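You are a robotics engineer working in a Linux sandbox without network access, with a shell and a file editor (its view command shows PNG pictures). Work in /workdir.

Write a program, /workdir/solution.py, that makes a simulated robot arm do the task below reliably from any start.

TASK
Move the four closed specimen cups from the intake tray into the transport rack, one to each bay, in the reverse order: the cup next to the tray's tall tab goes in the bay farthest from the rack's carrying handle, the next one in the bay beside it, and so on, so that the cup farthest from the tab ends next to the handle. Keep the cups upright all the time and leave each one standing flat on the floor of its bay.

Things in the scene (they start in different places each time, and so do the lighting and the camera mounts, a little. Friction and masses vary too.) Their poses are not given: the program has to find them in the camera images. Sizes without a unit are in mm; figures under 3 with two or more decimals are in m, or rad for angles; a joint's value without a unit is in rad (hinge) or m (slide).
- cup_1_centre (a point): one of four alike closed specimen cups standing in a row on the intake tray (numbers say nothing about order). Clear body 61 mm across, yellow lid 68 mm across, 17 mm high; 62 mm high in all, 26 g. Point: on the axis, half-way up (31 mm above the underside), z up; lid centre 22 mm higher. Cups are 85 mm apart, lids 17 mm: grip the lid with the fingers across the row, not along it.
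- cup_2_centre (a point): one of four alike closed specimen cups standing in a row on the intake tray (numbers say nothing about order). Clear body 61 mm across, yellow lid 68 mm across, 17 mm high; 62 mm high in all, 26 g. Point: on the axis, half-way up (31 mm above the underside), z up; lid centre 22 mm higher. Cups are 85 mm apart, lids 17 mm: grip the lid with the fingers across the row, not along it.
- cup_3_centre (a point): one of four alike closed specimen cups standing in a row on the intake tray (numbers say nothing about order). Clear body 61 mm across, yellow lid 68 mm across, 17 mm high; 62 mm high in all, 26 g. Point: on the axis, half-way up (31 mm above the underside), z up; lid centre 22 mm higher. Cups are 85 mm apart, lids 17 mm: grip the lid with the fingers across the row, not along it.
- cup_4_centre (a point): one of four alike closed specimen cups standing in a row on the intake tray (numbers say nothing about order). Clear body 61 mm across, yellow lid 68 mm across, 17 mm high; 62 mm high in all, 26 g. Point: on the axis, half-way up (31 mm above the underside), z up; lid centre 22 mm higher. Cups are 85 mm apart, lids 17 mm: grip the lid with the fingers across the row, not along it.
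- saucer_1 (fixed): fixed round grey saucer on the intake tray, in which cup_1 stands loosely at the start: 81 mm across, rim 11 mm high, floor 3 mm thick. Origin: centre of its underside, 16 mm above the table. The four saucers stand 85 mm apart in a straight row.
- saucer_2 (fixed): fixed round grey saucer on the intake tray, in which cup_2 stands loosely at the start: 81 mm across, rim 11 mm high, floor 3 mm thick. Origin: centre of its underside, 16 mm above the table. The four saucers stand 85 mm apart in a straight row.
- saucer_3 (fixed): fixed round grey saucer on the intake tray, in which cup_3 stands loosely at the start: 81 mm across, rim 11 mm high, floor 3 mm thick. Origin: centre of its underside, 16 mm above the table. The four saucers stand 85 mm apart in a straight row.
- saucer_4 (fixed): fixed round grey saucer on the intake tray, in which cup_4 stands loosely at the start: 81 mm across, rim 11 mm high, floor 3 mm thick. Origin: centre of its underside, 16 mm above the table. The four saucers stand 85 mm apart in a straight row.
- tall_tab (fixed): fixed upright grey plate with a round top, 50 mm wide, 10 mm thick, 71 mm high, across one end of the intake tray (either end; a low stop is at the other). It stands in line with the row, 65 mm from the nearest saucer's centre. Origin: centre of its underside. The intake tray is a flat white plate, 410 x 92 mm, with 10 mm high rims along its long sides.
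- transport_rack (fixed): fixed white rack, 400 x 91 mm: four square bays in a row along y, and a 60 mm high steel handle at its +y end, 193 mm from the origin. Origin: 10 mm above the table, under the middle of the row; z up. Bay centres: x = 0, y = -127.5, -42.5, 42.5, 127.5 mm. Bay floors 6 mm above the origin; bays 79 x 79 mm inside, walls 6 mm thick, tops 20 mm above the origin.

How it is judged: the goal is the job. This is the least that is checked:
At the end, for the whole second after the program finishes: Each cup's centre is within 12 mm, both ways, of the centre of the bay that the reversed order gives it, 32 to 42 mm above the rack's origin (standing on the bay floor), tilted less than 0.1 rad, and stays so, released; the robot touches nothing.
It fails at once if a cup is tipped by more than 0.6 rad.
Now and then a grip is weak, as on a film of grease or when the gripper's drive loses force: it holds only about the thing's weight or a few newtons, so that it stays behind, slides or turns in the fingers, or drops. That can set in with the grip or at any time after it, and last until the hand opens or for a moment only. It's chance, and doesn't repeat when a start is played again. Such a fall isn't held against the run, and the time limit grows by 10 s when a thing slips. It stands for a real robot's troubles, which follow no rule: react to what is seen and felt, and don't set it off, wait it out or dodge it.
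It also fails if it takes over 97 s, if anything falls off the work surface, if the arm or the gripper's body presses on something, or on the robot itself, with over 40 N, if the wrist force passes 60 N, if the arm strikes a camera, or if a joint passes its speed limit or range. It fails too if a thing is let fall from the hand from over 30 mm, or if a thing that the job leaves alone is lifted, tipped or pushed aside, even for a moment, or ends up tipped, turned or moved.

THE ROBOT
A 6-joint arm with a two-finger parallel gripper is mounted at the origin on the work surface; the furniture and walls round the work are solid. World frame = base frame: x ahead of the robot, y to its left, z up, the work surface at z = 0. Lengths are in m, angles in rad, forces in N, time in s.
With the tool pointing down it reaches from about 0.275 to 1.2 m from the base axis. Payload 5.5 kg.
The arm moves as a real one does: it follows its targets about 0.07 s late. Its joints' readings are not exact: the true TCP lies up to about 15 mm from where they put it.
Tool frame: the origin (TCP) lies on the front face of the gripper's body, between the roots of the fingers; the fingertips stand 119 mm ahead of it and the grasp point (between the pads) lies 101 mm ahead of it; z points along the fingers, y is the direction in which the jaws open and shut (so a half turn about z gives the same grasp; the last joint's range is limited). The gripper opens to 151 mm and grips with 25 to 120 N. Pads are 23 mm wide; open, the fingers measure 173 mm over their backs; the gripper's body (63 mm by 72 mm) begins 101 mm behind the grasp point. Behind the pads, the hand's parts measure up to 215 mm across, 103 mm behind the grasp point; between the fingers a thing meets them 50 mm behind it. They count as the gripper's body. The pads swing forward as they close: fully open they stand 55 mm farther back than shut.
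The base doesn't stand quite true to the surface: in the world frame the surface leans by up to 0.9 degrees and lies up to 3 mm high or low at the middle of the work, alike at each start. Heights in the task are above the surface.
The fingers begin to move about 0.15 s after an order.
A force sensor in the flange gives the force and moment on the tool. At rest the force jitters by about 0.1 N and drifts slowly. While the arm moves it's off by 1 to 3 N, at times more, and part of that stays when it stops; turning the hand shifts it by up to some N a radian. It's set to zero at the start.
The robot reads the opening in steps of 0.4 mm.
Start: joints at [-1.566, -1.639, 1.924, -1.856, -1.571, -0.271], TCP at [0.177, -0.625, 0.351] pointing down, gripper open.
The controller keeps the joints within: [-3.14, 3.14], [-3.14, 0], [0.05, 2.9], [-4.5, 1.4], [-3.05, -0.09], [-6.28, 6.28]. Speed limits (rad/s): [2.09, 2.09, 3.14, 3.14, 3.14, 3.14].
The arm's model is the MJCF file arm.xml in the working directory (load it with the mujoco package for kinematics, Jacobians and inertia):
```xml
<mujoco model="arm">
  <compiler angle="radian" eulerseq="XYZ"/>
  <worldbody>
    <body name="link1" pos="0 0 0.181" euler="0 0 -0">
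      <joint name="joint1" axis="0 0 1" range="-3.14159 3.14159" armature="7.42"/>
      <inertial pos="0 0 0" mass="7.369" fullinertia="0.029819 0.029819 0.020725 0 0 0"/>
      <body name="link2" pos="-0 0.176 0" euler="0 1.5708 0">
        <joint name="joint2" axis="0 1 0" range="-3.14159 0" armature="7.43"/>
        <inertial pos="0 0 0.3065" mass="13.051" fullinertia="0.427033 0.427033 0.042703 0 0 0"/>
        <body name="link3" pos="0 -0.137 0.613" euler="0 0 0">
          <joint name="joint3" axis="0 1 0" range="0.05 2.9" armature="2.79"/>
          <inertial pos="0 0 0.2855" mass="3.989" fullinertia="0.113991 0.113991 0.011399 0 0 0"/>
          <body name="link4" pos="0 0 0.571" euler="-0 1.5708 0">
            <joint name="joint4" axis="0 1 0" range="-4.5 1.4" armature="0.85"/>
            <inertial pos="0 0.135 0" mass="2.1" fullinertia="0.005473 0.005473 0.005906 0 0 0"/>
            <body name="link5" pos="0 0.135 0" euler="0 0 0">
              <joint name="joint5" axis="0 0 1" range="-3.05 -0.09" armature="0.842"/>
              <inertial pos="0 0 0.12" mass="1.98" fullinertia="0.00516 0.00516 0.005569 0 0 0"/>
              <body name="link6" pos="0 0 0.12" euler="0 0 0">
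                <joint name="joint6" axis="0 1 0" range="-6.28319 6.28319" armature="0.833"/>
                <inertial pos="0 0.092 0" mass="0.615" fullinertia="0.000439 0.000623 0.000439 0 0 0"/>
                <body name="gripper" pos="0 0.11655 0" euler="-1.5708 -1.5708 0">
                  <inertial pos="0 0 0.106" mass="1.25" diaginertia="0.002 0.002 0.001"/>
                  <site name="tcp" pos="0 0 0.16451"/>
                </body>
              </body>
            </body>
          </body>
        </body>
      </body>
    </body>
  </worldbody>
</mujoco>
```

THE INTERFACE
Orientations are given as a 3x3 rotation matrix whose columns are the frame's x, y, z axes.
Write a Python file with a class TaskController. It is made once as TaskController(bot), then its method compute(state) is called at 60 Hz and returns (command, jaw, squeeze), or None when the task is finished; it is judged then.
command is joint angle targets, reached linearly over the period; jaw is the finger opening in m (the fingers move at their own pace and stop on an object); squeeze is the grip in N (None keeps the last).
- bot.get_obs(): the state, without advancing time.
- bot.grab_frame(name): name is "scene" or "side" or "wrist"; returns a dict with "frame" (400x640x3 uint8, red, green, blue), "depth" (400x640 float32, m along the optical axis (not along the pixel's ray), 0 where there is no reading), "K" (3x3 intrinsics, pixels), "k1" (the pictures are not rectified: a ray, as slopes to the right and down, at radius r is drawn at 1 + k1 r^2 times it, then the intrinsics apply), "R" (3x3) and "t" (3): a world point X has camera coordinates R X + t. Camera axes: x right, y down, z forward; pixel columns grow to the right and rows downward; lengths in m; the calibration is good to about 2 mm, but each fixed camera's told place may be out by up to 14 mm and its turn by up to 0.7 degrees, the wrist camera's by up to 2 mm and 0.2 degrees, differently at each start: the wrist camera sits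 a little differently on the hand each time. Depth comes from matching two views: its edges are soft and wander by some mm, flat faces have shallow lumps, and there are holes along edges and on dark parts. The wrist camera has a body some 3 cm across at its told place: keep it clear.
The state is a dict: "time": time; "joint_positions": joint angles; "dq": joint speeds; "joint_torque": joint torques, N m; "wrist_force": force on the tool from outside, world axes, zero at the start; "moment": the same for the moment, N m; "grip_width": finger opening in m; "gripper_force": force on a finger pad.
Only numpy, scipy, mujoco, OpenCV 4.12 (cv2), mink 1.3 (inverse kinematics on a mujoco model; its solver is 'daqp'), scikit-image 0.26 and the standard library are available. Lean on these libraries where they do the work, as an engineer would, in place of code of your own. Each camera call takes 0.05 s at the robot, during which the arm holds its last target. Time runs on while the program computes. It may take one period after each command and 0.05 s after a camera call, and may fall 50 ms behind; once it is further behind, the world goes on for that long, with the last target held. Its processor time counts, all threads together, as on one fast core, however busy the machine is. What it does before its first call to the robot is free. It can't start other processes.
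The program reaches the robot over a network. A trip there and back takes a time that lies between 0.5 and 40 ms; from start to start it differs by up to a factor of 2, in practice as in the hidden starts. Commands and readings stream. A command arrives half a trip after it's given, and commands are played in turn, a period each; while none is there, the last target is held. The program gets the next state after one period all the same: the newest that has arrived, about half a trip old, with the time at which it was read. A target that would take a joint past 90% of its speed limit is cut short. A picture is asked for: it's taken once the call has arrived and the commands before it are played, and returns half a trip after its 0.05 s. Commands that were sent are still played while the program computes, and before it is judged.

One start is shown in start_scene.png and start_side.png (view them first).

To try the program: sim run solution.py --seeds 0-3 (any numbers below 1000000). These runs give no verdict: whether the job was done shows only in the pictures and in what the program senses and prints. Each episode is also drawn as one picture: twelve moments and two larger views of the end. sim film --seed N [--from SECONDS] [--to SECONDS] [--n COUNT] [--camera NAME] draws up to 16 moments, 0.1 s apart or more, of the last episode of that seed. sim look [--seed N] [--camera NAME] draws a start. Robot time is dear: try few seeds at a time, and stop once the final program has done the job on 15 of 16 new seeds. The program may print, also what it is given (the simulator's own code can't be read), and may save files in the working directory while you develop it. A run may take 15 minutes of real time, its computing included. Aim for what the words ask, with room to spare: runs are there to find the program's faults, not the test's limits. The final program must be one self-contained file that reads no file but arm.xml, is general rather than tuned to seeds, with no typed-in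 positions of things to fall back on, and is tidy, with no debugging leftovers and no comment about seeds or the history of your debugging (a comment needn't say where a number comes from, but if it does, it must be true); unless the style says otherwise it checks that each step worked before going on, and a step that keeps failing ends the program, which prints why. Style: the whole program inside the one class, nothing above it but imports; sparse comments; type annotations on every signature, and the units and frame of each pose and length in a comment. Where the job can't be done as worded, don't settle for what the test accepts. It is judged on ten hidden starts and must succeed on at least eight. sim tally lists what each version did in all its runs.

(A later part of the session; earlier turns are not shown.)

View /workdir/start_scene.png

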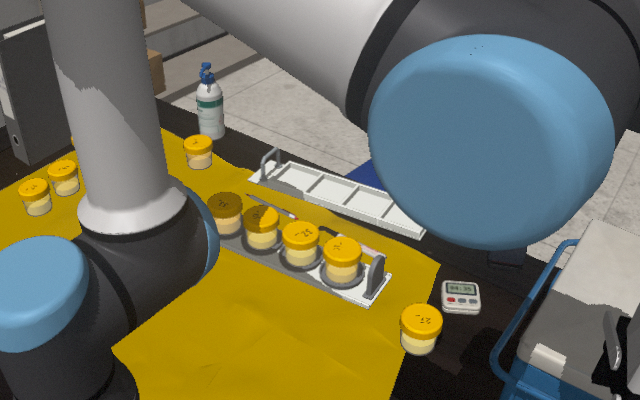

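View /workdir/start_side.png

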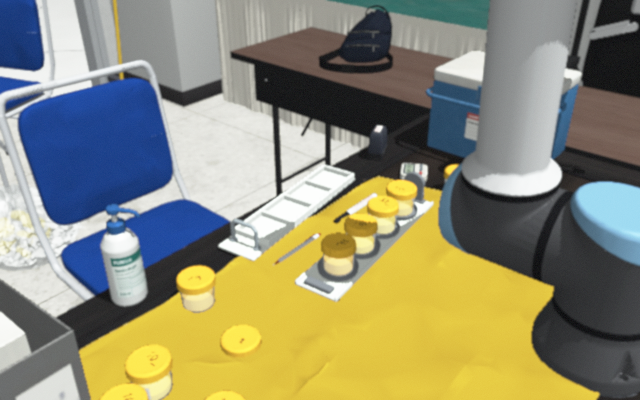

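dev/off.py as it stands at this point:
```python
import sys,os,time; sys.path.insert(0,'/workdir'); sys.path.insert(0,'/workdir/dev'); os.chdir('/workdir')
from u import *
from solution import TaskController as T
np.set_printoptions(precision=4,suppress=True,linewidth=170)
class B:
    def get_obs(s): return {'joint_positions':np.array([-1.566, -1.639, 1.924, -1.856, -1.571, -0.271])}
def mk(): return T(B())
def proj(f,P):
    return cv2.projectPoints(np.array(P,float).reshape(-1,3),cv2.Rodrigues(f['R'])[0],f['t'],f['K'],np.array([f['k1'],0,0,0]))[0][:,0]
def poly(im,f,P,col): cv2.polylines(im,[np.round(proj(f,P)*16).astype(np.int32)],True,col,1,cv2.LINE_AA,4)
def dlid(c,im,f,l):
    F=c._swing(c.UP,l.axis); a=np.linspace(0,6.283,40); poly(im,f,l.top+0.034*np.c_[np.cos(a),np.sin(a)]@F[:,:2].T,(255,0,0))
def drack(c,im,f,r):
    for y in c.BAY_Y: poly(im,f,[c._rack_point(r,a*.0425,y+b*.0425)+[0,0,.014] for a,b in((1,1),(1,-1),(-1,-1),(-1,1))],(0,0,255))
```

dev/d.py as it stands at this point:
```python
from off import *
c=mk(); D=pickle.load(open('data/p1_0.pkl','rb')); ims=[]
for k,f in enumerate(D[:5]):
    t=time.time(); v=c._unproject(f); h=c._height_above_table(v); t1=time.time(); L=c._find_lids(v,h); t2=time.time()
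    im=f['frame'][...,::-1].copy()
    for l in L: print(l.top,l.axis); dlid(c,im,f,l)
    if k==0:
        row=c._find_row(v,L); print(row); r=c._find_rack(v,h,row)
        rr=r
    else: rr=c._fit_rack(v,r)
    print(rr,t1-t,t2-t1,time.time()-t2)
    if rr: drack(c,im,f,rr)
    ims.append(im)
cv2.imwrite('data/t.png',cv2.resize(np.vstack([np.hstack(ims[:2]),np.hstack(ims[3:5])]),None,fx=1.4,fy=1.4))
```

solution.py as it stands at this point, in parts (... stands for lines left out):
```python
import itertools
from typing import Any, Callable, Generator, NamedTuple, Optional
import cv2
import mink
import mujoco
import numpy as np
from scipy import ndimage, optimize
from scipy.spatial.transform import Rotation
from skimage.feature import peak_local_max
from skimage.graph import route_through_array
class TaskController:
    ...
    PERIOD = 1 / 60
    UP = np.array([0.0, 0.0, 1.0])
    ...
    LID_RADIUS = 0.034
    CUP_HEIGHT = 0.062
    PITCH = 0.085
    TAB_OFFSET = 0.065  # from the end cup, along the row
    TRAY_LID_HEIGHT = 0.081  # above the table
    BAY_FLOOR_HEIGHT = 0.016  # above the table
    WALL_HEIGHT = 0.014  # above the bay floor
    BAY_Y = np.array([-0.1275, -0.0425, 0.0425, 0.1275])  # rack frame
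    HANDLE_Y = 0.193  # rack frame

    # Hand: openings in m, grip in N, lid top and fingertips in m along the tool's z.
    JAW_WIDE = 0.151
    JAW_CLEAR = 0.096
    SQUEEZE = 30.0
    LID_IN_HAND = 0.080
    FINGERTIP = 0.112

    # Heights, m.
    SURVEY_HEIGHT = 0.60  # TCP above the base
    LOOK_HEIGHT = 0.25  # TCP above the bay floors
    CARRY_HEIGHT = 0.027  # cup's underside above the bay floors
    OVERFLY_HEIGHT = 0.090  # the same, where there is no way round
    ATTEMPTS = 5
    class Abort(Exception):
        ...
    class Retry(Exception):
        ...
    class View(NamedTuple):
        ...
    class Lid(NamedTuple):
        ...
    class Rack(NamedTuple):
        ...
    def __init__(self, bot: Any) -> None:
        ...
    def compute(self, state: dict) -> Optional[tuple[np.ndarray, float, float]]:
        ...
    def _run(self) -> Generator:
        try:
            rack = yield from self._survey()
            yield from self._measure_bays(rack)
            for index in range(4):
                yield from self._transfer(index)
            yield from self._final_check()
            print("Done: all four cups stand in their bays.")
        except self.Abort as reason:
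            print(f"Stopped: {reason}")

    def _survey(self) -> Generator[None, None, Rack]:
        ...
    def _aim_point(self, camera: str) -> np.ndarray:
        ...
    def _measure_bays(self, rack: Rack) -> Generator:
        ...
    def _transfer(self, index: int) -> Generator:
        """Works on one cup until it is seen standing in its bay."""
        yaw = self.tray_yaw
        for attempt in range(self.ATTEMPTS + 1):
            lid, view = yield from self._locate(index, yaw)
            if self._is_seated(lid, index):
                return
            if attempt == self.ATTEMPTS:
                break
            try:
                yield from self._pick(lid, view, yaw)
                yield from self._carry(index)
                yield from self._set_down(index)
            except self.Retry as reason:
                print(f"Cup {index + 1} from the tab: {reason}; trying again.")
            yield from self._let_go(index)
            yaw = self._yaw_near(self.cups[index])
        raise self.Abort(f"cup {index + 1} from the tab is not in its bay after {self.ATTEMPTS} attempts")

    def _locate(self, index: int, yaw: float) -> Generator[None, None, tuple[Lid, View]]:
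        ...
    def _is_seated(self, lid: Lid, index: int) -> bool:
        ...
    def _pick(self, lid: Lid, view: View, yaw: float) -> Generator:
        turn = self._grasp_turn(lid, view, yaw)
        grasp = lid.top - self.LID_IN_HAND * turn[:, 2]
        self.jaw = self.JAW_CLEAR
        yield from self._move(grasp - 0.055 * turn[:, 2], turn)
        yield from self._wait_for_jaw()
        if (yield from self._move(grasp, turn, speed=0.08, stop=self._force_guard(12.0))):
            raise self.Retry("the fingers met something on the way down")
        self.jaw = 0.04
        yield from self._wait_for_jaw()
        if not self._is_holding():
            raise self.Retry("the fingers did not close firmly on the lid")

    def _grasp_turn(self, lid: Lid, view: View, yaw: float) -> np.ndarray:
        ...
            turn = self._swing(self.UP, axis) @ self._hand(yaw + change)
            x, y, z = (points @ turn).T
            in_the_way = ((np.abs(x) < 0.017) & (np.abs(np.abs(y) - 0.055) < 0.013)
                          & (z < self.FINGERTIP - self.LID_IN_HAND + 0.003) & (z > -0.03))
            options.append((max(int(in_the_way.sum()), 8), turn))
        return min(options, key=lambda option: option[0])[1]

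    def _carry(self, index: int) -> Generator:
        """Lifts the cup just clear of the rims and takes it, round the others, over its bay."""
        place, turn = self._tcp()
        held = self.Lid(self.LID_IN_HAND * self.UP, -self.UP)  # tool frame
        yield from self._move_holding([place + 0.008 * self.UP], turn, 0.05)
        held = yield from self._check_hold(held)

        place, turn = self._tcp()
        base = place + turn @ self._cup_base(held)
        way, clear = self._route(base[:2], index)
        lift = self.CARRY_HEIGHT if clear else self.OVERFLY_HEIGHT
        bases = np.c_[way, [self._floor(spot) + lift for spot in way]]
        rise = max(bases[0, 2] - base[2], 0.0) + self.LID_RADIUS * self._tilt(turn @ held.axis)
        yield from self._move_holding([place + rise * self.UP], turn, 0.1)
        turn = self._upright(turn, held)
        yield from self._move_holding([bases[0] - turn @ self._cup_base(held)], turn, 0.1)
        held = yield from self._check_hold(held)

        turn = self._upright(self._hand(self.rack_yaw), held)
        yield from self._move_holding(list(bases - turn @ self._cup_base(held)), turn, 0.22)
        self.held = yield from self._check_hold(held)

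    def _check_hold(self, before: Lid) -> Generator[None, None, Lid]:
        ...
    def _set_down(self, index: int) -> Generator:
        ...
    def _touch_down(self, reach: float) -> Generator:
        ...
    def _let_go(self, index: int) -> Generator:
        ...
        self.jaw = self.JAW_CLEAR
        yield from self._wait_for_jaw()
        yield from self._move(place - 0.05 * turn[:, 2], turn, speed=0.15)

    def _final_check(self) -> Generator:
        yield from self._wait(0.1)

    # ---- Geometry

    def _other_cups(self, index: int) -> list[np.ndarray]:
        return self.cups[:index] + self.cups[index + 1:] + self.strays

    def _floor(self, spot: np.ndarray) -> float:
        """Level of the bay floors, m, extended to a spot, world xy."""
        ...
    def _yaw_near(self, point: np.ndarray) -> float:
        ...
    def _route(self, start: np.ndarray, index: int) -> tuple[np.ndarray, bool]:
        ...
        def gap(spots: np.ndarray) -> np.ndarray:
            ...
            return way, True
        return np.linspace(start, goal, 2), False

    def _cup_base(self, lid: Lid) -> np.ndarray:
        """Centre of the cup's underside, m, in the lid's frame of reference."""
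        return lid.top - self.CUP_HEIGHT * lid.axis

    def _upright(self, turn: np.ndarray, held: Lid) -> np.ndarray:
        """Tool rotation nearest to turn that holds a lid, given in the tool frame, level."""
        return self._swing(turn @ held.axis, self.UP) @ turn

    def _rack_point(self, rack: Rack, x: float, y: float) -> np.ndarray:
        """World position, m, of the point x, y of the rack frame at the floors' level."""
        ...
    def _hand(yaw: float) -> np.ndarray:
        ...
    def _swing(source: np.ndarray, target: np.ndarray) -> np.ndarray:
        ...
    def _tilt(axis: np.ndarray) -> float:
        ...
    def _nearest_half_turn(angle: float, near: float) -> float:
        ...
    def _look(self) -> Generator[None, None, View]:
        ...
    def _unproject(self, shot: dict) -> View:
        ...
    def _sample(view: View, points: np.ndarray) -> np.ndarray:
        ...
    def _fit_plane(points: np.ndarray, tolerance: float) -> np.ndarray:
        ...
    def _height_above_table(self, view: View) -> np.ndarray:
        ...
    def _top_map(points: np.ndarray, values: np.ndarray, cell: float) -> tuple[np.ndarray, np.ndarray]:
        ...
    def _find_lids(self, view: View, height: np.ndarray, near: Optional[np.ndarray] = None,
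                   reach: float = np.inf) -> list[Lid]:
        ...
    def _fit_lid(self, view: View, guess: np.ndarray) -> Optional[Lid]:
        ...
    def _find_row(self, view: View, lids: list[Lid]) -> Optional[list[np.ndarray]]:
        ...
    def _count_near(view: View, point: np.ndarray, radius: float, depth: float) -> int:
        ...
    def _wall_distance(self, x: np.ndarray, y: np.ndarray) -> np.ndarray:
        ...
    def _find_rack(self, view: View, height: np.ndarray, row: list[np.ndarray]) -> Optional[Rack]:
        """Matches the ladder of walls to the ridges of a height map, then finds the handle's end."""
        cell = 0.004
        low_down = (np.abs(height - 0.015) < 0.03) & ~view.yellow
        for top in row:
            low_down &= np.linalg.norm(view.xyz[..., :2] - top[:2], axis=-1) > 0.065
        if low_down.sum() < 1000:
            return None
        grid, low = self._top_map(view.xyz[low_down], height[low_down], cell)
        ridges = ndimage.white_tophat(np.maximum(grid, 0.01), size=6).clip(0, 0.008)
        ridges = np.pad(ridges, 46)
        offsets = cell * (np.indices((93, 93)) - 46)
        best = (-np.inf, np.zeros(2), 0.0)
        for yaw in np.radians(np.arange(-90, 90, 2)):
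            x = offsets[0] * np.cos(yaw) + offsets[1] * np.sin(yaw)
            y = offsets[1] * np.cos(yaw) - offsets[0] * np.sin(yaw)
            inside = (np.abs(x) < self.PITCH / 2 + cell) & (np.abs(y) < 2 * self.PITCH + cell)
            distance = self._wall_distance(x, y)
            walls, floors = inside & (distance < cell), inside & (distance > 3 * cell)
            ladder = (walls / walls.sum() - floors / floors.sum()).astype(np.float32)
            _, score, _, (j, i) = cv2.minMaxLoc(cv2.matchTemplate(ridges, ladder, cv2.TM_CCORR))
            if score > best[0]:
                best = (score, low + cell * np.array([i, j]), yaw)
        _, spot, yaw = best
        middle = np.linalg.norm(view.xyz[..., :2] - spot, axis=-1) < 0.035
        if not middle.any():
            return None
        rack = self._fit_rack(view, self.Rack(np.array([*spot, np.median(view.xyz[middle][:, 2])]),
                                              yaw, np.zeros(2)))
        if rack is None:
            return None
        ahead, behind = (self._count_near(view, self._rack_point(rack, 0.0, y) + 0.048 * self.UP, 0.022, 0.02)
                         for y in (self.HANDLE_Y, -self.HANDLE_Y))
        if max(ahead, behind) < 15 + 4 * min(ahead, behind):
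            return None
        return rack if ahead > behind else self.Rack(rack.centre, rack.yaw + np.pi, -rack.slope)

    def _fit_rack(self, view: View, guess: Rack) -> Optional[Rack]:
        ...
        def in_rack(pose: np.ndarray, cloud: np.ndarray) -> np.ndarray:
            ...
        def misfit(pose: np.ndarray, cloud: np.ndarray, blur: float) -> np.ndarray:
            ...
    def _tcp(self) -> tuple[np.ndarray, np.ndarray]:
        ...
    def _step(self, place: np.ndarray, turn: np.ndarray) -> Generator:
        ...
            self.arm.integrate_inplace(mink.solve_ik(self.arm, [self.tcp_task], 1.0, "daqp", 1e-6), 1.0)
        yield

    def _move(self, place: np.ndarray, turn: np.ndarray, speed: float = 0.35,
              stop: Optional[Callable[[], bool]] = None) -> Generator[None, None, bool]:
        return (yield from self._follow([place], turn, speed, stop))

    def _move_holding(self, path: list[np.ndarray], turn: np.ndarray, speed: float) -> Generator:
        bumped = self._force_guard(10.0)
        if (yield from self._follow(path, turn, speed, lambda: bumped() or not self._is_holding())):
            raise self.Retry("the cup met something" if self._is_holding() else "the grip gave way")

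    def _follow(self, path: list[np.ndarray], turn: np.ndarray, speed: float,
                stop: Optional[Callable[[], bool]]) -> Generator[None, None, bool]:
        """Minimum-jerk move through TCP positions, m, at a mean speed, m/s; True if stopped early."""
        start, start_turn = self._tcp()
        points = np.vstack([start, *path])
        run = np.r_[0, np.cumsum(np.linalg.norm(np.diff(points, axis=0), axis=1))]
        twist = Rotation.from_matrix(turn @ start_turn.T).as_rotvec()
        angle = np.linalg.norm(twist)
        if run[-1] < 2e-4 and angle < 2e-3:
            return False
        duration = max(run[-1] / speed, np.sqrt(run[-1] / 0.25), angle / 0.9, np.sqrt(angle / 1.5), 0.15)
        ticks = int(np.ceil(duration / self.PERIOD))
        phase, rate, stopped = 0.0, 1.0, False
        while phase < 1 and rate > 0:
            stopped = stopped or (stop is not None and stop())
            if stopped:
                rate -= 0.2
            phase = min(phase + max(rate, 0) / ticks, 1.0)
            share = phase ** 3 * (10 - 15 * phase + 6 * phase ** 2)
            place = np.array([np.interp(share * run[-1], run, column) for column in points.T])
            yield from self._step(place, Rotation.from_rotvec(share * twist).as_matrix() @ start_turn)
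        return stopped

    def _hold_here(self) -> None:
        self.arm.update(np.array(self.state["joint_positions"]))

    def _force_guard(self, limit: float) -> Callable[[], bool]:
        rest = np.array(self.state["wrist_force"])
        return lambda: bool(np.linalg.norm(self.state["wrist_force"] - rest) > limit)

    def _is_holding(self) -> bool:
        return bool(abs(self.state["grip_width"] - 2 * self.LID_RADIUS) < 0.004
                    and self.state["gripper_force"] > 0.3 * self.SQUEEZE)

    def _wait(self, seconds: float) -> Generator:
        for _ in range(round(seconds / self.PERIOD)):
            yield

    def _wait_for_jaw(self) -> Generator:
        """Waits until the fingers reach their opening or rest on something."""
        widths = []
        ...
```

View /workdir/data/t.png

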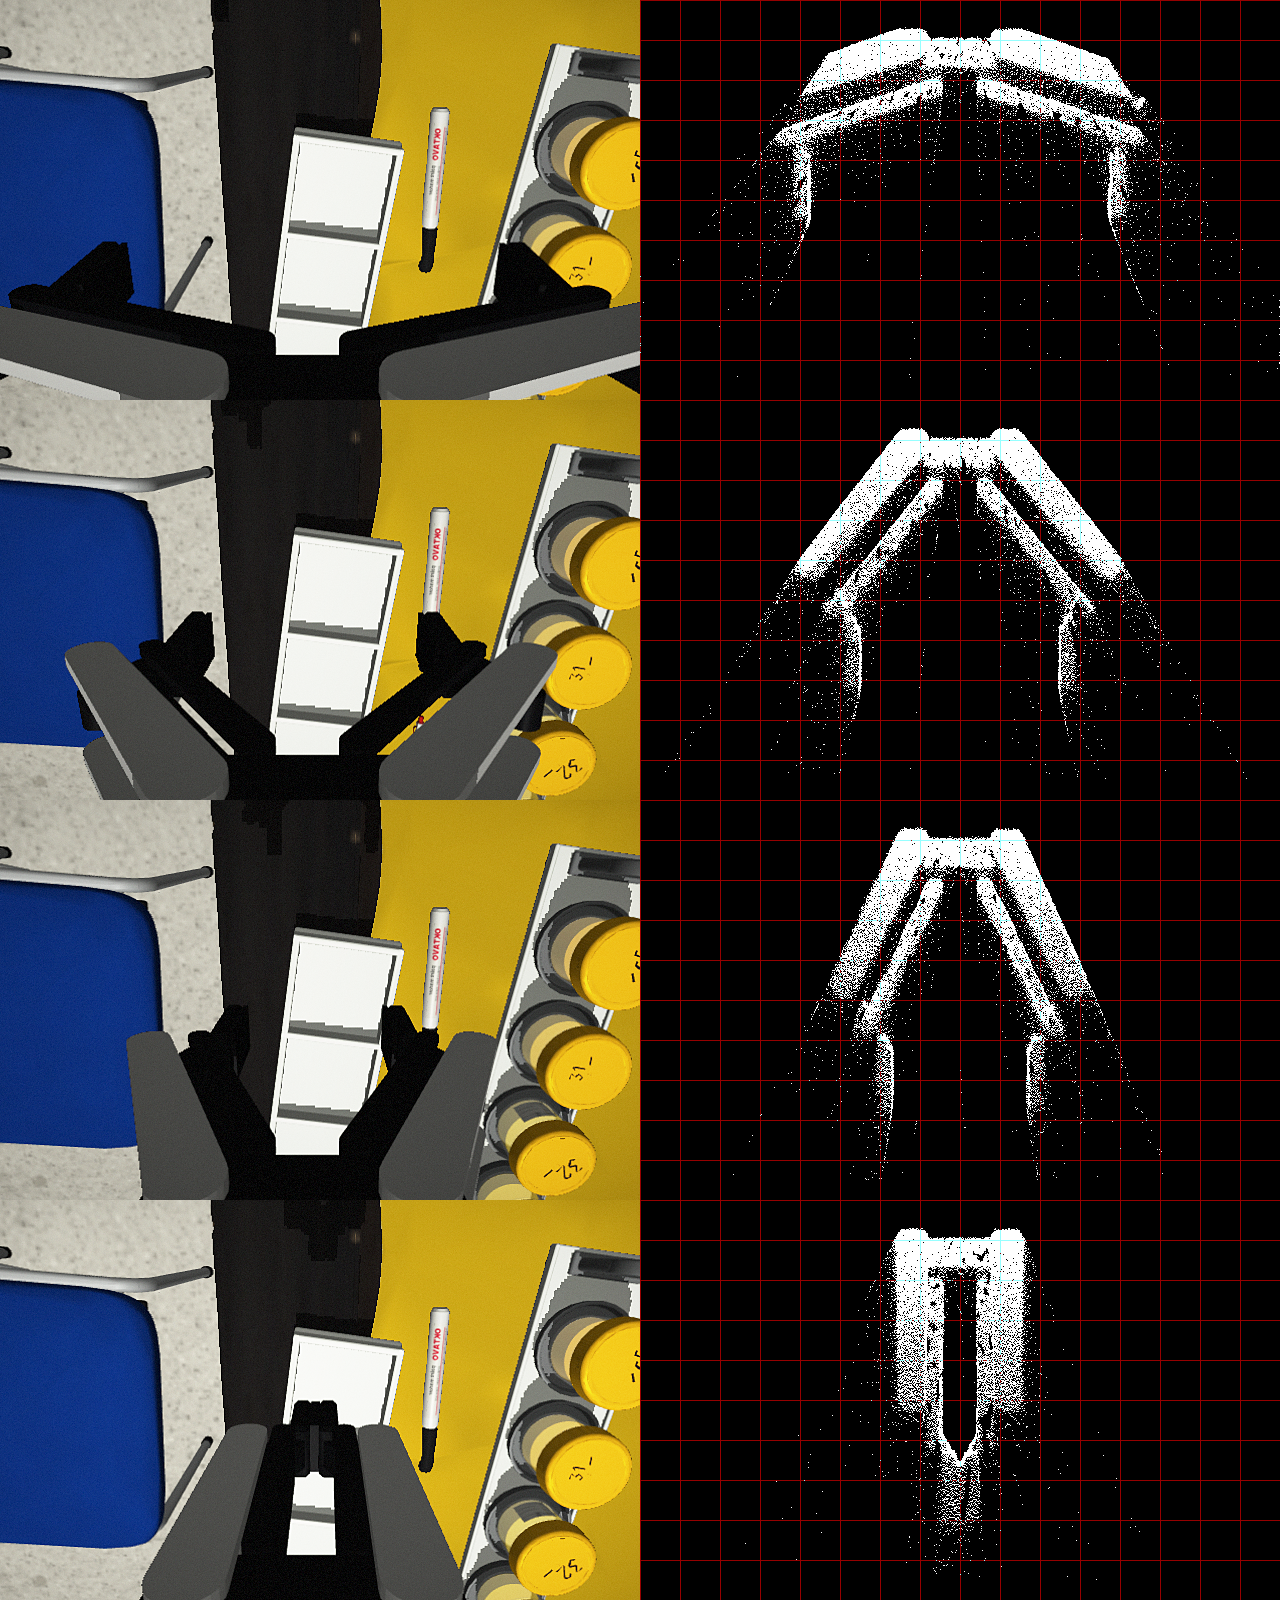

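```bash
cd /workdir/dev; cat > e.py <<'E'
from off import *
from scipy import optimize
c=mk(); D=pickle.load(open('data/p1_0.pkl','rb')); f=D[0]
v=c._unproject(f); h=c._height_above_table(v); L=c._find_lids(v,h); row=c._find_row(v,L)
o=optimize.least_squares
def ls(*a,**k):
    r=o(*a,**k); print(r.x,np.median(abs(r.fun)),r.nfev); return r
optimize.least_squares=ls
cn=c._count_near
def cc(*a): r=cn(*a); print('count',a[1],r); return r
c._count_near=cc
print(c._find_rack(v,h,row))
r=c.Rack(np.array([.665,0.03,.024]),-0.14,np.zeros(2))
for f in D[:1]+D[3:5]:
    v=c._unproject(f); q=c._fit_rack(v,r); print(q)
    if q:
        p=(v.xyz.reshape(-1,3)-q.centre)@c._hand(q.yaw)*[1,-1,-1]; p[:,2]-=p[:,:2]@q.slope
        k=p[(abs(p[:,0])<.025)&(abs(p[:,2])<.08)]
        print([round(float(np.median(k[abs(k[:,1]-y)<.001,2])*1000),1) for y in np.arange(-.1,-.07,.002)])
        k=p[(abs(p[:,1]+.0425)<.025)&(abs(p[:,2])<.08)]
        print([round(float(np.median(k[abs(k[:,0]-y)<.001,2])*1000),1) for y in np.arange(-.05,.05,.002)])
E
python e.py 2>&1 | grep -v -i warn
```

```text
  return _methods._mean(a, axis=axis, dtype=dtype,
  ret = ret.dtype.type(ret / rcount)
[ 0.6738  0.0119  0.531  -0.1558  2.4799  0.3938 -0.003 ] 0.006221906459402689 12
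[ 0.6661  0.0203  0.5096 -0.2477  2.6132  0.6246 -0.0106] 0.005686305036808576 12
[ 0.661   0.0229  0.495  -0.2074  2.6567  0.5065 -0.011 ] 0.00559416503831231 12
None
[ 0.67    0.0133  0.0226 -0.146   0.0171 -0.0173  0.0067] 0.001492528792679948 12
[ 0.669   0.0134  0.0228 -0.145   0.0174 -0.017   0.0124] 0.0011721923343964112 12
[ 0.6691  0.0134  0.023  -0.1455  0.0202 -0.0171  0.013 ] 0.0010287373359448562 8
Rack(centre=array([0.6691, 0.0134, 0.023 ]), yaw=np.float64(-0.14554396064336436), slope=array([ 0.0202, -0.0171]))
[0.4, 0.1, 0.4, 0.1, 0.5, 2.4, 7.1, 12.2, 12.8, 8.0, 1.2, 0.1, 0.0, 0.2, -0.2]
[-4.9, -0.4, 5.2, 10.2, 13.0, 12.2, 4.1, 0.8, 0.4, 0.3, 0.3, 0.1, 0.4, 0.3, 0.3, 0.4, 0.3, 0.3, 0.4, 0.6, 0.6, 0.4, 0.7, 0.3, 0.6, 0.5, 0.6, 0.5, 0.8, 0.7, 0.7, 0.7, 0.3, 0.6, 0.3, 0.2, 0.4, 0.3, 0.0, 0.2, 0.1, 0.3, 0.3, 1.0, 3.8, 10.0, 13.7, 12.0, -1.2, -10.2]
[ 0.6699  0.0169  0.0221 -0.1475  0.0084 -0.0145  0.006 ] 0.0013583699066433592 12
[ 0.6693  0.0171  0.0224 -0.1452  0.0154 -0.0156  0.0131] 0.000945485129326019 12
[ 0.6694  0.017   0.0225 -0.1451  0.0161 -0.0163  0.0136] 0.0008282339177320503 12
Rack(centre=array([0.6694, 0.017 , 0.0225]), yaw=np.float64(-0.14508925477025914), slope=array([ 0.0161, -0.0163]))
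[nan, nan, nan, nan, nan, nan, nan, nan, nan, 0.7, -0.1, 0.3, 0.2, 0.2, 0.3]
[-9.3, -2.5, 7.1, 13.2, 14.1, 11.0, 1.0, 0.1, 0.2, 0.2, 0.2, 0.3, 0.3, 0.4, 0.3, 0.4, 0.4, 0.3, 0.4, 0.3, 0.4, 0.3, 0.4, 0.4, 0.3, 0.2, 0.2, 0.2, 0.2, 0.4, 0.5, 0.5, 0.4, 0.5, 0.5, 0.5, 0.5, 0.4, 0.4, 0.3, 0.5, 0.4, 0.4, 0.5, 1.4, 12.6, 14.3, 12.0, 3.3, -6.9]
[ 0.6706  0.015   0.0209 -0.1454  0.0059 -0.0173  0.0068] 0.0012021968518872192 12
[ 0.6693  0.015   0.0209 -0.1425  0.0144 -0.019   0.0133] 0.0008894513288434264 12
[ 0.6694  0.0149  0.021  -0.142   0.0169 -0.0193  0.0139] 0.000780295783339106 9
Rack(centre=array([0.6694, 0.0149, 0.021 ]), yaw=np.float64(-0.1419729753216032), slope=array([ 0.0169, -0.0193]))
[0.6, 0.4, 0.5, 0.4, 0.4, 1.7, 10.6, 13.9, 12.5, 10.1, 6.7, 3.3, 0.9, 0.3, 0.2]
[-5.9, -0.7, 6.8, 12.2, 13.9, 8.8, 0.8, 0.5, 0.4, 0.3, 0.4, 0.3, 0.3, 0.3, 0.1, 0.1, -0.0, 0.2, 0.1, 0.1, 0.1, 0.0, 0.1, 0.3, 0.1, 0.2, 0.1, 0.0, 0.3, 0.2, 0.1, 0.3, 0.2, 0.4, 0.3, 0.1, 0.3, 0.2, 0.2, 0.4, 0.3, 0.3, 0.3, 0.2, 1.1, 9.4, 13.8, 13.0, 3.8, -10.5]
```

```bash
cd /workdir; cat > dev/ed1.py <<'E'
import re
s=open('/workdir/solution.py').read()
def rep(a,b):
    global s
    assert s.count(a)==1,a
    s=s.replace(a,b)
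def between(a,b,new):
    global s
    i=s.index(a); j=s.index(b,i); s=s[:i]+new+s[j:]
rep("middle = np.linalg.norm(view.xyz[..., :2] - spot, axis=-1) < 0.035","middle = low_down & (np.linalg.norm(view.xyz[..., :2] - spot, axis=-1) < 0.035)")
rep("""            for index in range(4):
                yield from self._transfer(index)
            yield from self._final_check()
""","""            for index in (0, 1, 2, 3, 2, 1, 0):  # the way back checks that none was disturbed
                yield from self._transfer(index)
""")
rep("""        yaw = self.tray_yaw
        for attempt in range(self.ATTEMPTS + 1):
""","""        for attempt in range(self.ATTEMPTS + 1):
            yaw = self._yaw_near(self.cups[index])
""")
rep("""                yield from self._carry(index)
                yield from self._set_down(index)
""","""                held = yield from self._carry(index)
                yield from self._set_down(index, held)
""")
rep("            yaw = self._yaw_near(self.cups[index])\n        raise","        raise")
rep("self.jaw = 0.04\n","self.jaw = self.JAW_GRIP\n")
rep("    SQUEEZE = 30.0\n","    JAW_GRIP = 0.050\n    SQUEEZE = 30.0\n")
rep("""        if not self._is_holding():
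            raise self.Retry("the fingers did not""","""        if not self._is_holding() or self.state["gripper_force"] < 0.4 * self.SQUEEZE:
            raise self.Retry("the fingers did not""")
between("    def _carry(","    # ---- Geometry",'''    def _carry(self, index: int) -> Generator[None, None, Lid]:
        """Takes the cup low, round the others, to above its bay; returns its lid, tool frame."""
        held = self.Lid(self.LID_IN_HAND * self.UP, -self.UP)
        for _ in range(3):
            way, clear = self._route(self._held_base(held)[:2], index)
            lift = self.CARRY_HEIGHT if clear else self.OVERFLY_HEIGHT
            bases = np.c_[way, [self._floor(spot) + lift for spot in way]]
            held = yield from self._lift(held, bases[0])
            turn = self._upright(self._hand(self.rack_yaw), held)
            stopped = yield from self._move_holding(list(bases - turn @ self._cup_base(held)), turn, 0.22)
            held = yield from self._measure_hold(held)
            if not stopped:
                return held
        yield from self._put_down_here(held)
        raise self.Retry("the cup keeps meeting something on the way")

    def _lift(self, held: Lid, base: np.ndarray) -> Generator[None, None, Lid]:
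        """Raises the cup's underside to base, m, world, and levels it; puts it back if it slips."""
        start, turn = self._tcp()
        rise = base[2] - self._held_base(held)[2] + self.LID_RADIUS * self._tilt(turn @ held.axis)
        for stage in (0.008, max(rise, 0.010)):  # m
            stopped = yield from self._move_holding([start + stage * self.UP], turn, 0.1)
            before, held = held, (yield from self._measure_hold(held))
            if stopped or held.top[2] - before.top[2] > 0.003:
                slid = max(held.top[2] - before.top[2], 0.0)
                yield from self._move(start + slid * self.UP, turn, 0.05, self._force_guard(6.0))
                raise self.Retry("the cup does not rise with the hand")
        turn = self._upright(turn, held)
        yield from self._move_holding([base - turn @ self._cup_base(held)], turn, 0.1)
        return held

    def _measure_hold(self, before: Lid) -> Generator[None, None, Lid]:
        """Measures the held lid; it and the argument are in the tool frame, m."""
        for _ in range(2):
            view = yield from self._look()
            if not self._is_holding():
                raise self.Retry("the cup has left the hand")
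            place, turn = self._tcp()
            lid = self._fit_lid(view, place + turn @ before.top)
            if lid:
                axis = turn.T @ lid.axis
                return self.Lid(turn.T @ (lid.top - place), axis if self._tilt(-axis) > 0.06 else -self.UP)
        yield from self._put_down_here(before)
        raise self.Retry("the lid cannot be made out between the fingers")

    def _set_down(self, index: int, held: Lid) -> Generator:
        turn = self._upright(self._hand(self.rack_yaw), held)
        seat = self.bays[index] - turn @ self._cup_base(held)
        above = seat + max(self._held_base(held)[2] - self.bays[index][2], 0.004) * self.UP
        for place in (above, seat + 0.004 * self.UP):
            if (yield from self._move_holding([place], turn, 0.05)):
                raise self.Retry("the cup was stopped short of the bay's floor")
        yield from self._touch_down(0.008)

    def _put_down_here(self, held: Lid) -> Generator:
        base = self._held_base(held)
        yield from self._touch_down(base[2] - self._floor(base[:2]) + self.BAY_FLOOR_HEIGHT)

    def _touch_down(self, reach: float) -> Generator:
        """Creeps down by at most reach, m, until the cup is felt to stand."""
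        yield from self._wait(0.15)
        place, turn = self._tcp()
        rest = self.state["wrist_force"][2]
        for depth in np.arange(0, reach, 0.008 * self.PERIOD):
            if self.state["wrist_force"][2] - rest > 2.5 or not self._is_holding():
                self.arm.update(np.array(self.state["joint_positions"]))
                return
            yield from self._step(place - depth * self.UP, turn)

    def _let_go(self, index: int) -> Generator:
        place, turn = self._tcp()
        self.cups[index] = place + self.LID_IN_HAND * turn[:, 2]
        self.jaw = self.JAW_CLEAR
        yield from self._wait_for_jaw()
        yield from self._move(place - 0.05 * turn[:, 2], turn, speed=0.15)

''')
rep('''    def _upright(self''','''    def _held_base(self, held: Lid) -> np.ndarray:
        """Centre of the held cup's underside, m, world, from its lid in the tool frame."""
        place, turn = self._tcp()
        return place + turn @ self._cup_base(held)

    def _upright(self''')
between("    def _move_holding(","    def _follow(",'''    def _move_holding(self, path: list[np.ndarray], turn: np.ndarray,
                      speed: float) -> Generator[None, None, bool]:
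        """Follows a path, but stops, and returns True, if the cup is knocked or lost."""
        knocked = self._force_guard(8.0)
        return (yield from self._follow(path, turn, speed, lambda: knocked() or not self._is_holding()))

''')
between("    def _hold_here(","    def _force_guard","")
between("        return bool(abs(self.state[\"grip_width\"] - 2","\n    def _wait(","""        return bool(abs(self.state["grip_width"] - 2 * self.LID_RADIUS) < 0.004)
""")
open('/workdir/solution.py','w').write(s)
E
python dev/ed1.py
cat > dev/wrap.txt <<'E'

import pickle, time as _t, os
np.set_printoptions(precision=4,suppress=True,linewidth=170)
Base=TaskController
class TaskController(Base):
    def __init__(s,bot):
        super().__init__(bot); s.log=[]; s.shots=[]; s.ev=[]; s.name='%08x'%int.from_bytes(os.urandom(4),'big'); s.phase=''; print('log',s.name)
    def save(s):
        pickle.dump(dict(log=s.log,shots=s.shots,ev=s.ev,bays=s.bays),open(f'/workdir/data/r_{s.name}.pkl','wb'))
    def compute(s,st):
        r=super().compute(st)
        s.log.append((st['time'],st['grip_width'],st['gripper_force'],*st['wrist_force'],*s._tcp()[0],s.jaw))
        if r is None: s.save()
        return r
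    def say(s,*a): print('%.1f'%s.state['time'],*a)
    def _unproject(s,shot):
        shot['time']=s.state['time']; shot['tcp']=s._tcp(); s.shots.append(shot); return super()._unproject(shot)
    def _measure_bays(s,r):
        yield from super()._measure_bays(r)
        s.say('rack',r.centre,'%.2f'%r.yaw,'tab cup',s.cups[0],'yaw %.2f'%s.tray_yaw,'pitch',np.linalg.norm(np.diff(s.bays,axis=0),axis=1),'strays',len(s.strays))
    def _is_seated(s,lid,i):
        r=super()._is_seated(lid,i); e=s._hand(s.rack_yaw).T@(lid.top-.062*s.UP-s.bays[i])
        if np.linalg.norm(e)<0.05: s.say('seated' if r else 'NOT SEATED',i,(e*1000).round(1),'tilt %.3f'%s._tilt(lid.axis))
        return r
    def _measure_hold(s,b):
        h=yield from super()._measure_hold(b); s.ev.append((s.state['time'],h.top,h.axis))
        if abs(h.top[2]-b.top[2])>0.002 or np.linalg.norm(h.top-b.top)>0.003 or h.axis[2]>-1 or s.state['gripper_force']<20: s.say(' HELD',(h.top*1000).round(1),h.axis,s.state['grip_width'],'%.1f'%s.state['gripper_force'])
        return h
    def _route(s,a,i):
        w,c=super()._route(a,i); s.ev.append((s.state['time'],'route',w))
        if not c: s.say('OVERFLY')
        return w,c
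    def _move_holding(s,*a):
        r=yield from super()._move_holding(*a)
        if r: s.say('STOPPED',s.state['grip_width'],s.state['gripper_force'],s.state['wrist_force'])
        return r
    def _touch_down(s,r):
        z=s._tcp()[0][2]; yield from super()._touch_down(r); s.say(' touch %.1f'%((z-s._tcp()[0][2])*1000),'grip %.1f'%s.state['gripper_force'])
E
cat > dev/go.sh <<'E'
cd /workdir; cat solution.py dev/wrap.txt $2 > dev/logged.py; sim run dev/logged.py --seeds $1
E
cd dev; python d.py | tail -12; sh go.sh 0-1
```

View /workdir/data/t.png

```text
[ 0.4493 -0.1497  0.0874] [-0.0129  0.0176  0.9998]
[ 0.461  -0.0663  0.0854] [-0.0035  0.0216  0.9998]
Rack(centre=array([0.6685, 0.0128, 0.0217]), yaw=np.float64(-0.1432839123487701), slope=array([ 0.0122, -0.0198])) 0.016164779663085938 0.03632712364196777 0.2507510185241699
[0.4715 0.0218 0.0853] [-0.0136  0.0258  0.9996]
[0.4815 0.1041 0.0838] [-0.0166  0.0274  0.9995]
Rack(centre=array([0.6692, 0.0153, 0.024 ]), yaw=np.float64(-0.14381014600831848), slope=array([ 0.0188, -0.0181])) 0.04795980453491211 0.03654742240905762 0.12607979774475098
[0.4734 0.0239 0.084 ] [-0.0227  0.0163  0.9996]
[0.4839 0.1067 0.0824] [-0.0233  0.0182  0.9996]
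Rack(centre=array([0.6693, 0.017 , 0.0225]), yaw=np.float64(-0.14470435600753132), slope=array([ 0.0158, -0.0159])) 0.013527154922485352 0.03383636474609375 0.10597467422485352
[ 0.4627 -0.0639  0.0846] [-0.0213  0.012   0.9997]
[ 0.4524 -0.1476  0.0861] [-0.0201  0.0132  0.9997]
Rack(centre=array([0.6694, 0.0149, 0.021 ]), yaw=np.float64(-0.14192694284770116), slope=array([ 0.0158, -0.0191])) 0.014414310455322266 0.033507585525512695 0.08978652954101562
seed 0: ran (33.53 s, 0.44 s of it while the program computed)
  peaks (forces smoothed over 0.04 s; joint_speed as a share of its limit): {'wrist_N': 11.08, 'joint_speed': 0.59}
  printed:
    log 2609fa6e
    11.1 rack [0.6736 0.0331 0.0248] 0.06 tab cup [0.4948 0.104  0.085 ] yaw -1.72 pitch [0.086  0.086  0.0859] strays 4
    14.5 STOPPED 0.064288 32.282942857254966 [ 2.5114 -0.8002  1.2416]
    Cup 1 from the tab: the cup does not rise with the hand; trying again.
    18.4 STOPPED 0.064288 32.28368438275538 [ 2.0456 -0.752   1.0998]
    Cup 1 from the tab: the cup does not rise with the hand; trying again.
    22.4 STOPPED 0.064288 32.283611732855206 [ 2.3642 -0.1466  0.4661]
    Cup 1 from the tab: the cup does not rise with the hand; trying again.
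    26.3 STOPPED 0.064288 32.2835578086233 [ 2.0868 -0.9158  0.1152]
    Cup 1 from the tab: the cup does not rise with the hand; trying again.
    30.2 STOPPED 0.064288 32.28268120910798 [ 2.4156 -1.1704  0.4758]
    Cup 1 from the tab: the cup does not rise with the hand; trying again.
    Stopped: cup 1 from the tab is not in its bay after 5 attempts
seed 1: ran (54.2 s, 0.23 s of it while the program computed)
  peaks (forces smoothed over 0.04 s; joint_speed as a share of its limit): {'wrist_N': 10.6, 'joint_speed': 0.62}
  printed:
    log d44d94b9
    8.9 rack [0.4734 0.038  0.0202] -0.04 tab cup [ 0.6815 -0.1357  0.0909] yaw -1.44 pitch [0.0864 0.0862 0.0866] strays 1
    15.9  touch 5.3 grip 32.6
    17.4 seated 0 [0.3 0.  0.4] tilt 0.030
    24.2  touch 5.6 grip 32.9
    25.8 seated 1 [0.5 0.4 0.5] tilt 0.028
    32.6  touch 5.5 grip 32.8
    34.1 seated 2 [-0.2  0.2  0.5] tilt 0.025
    37.3 STOPPED 0.064288 32.3255115095526 [-1.0289  0.3759  1.0957]
    Cup 4 from the tab: the cup does not rise with the hand; trying again.
    41.2 STOPPED 0.064288 32.32753200922161 [-0.2827 -0.3131  0.8305]
    Cup 4 from the tab: the cup does not rise with the hand; trying again.
    48.7  touch 5.5 grip 32.9
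    50.3 seated 3 [ 0.2 -0.1  0.4] tilt 0.030
    51.1 seated 2 [-0.   0.1  0.6] tilt 0.024
    52.0 seated 1 [0.3 0.4 0.6] tilt 0.032
    52.8 seated 0 [ 0.7 -0.   0.4] tilt 0.031
    Done: all four cups stand in their bays.
seed 0 drawn, picture: /workdir/pics/film_6_0.png
seed 1 drawn, picture: /workdir/pics/film_6_1.png
2 run
```

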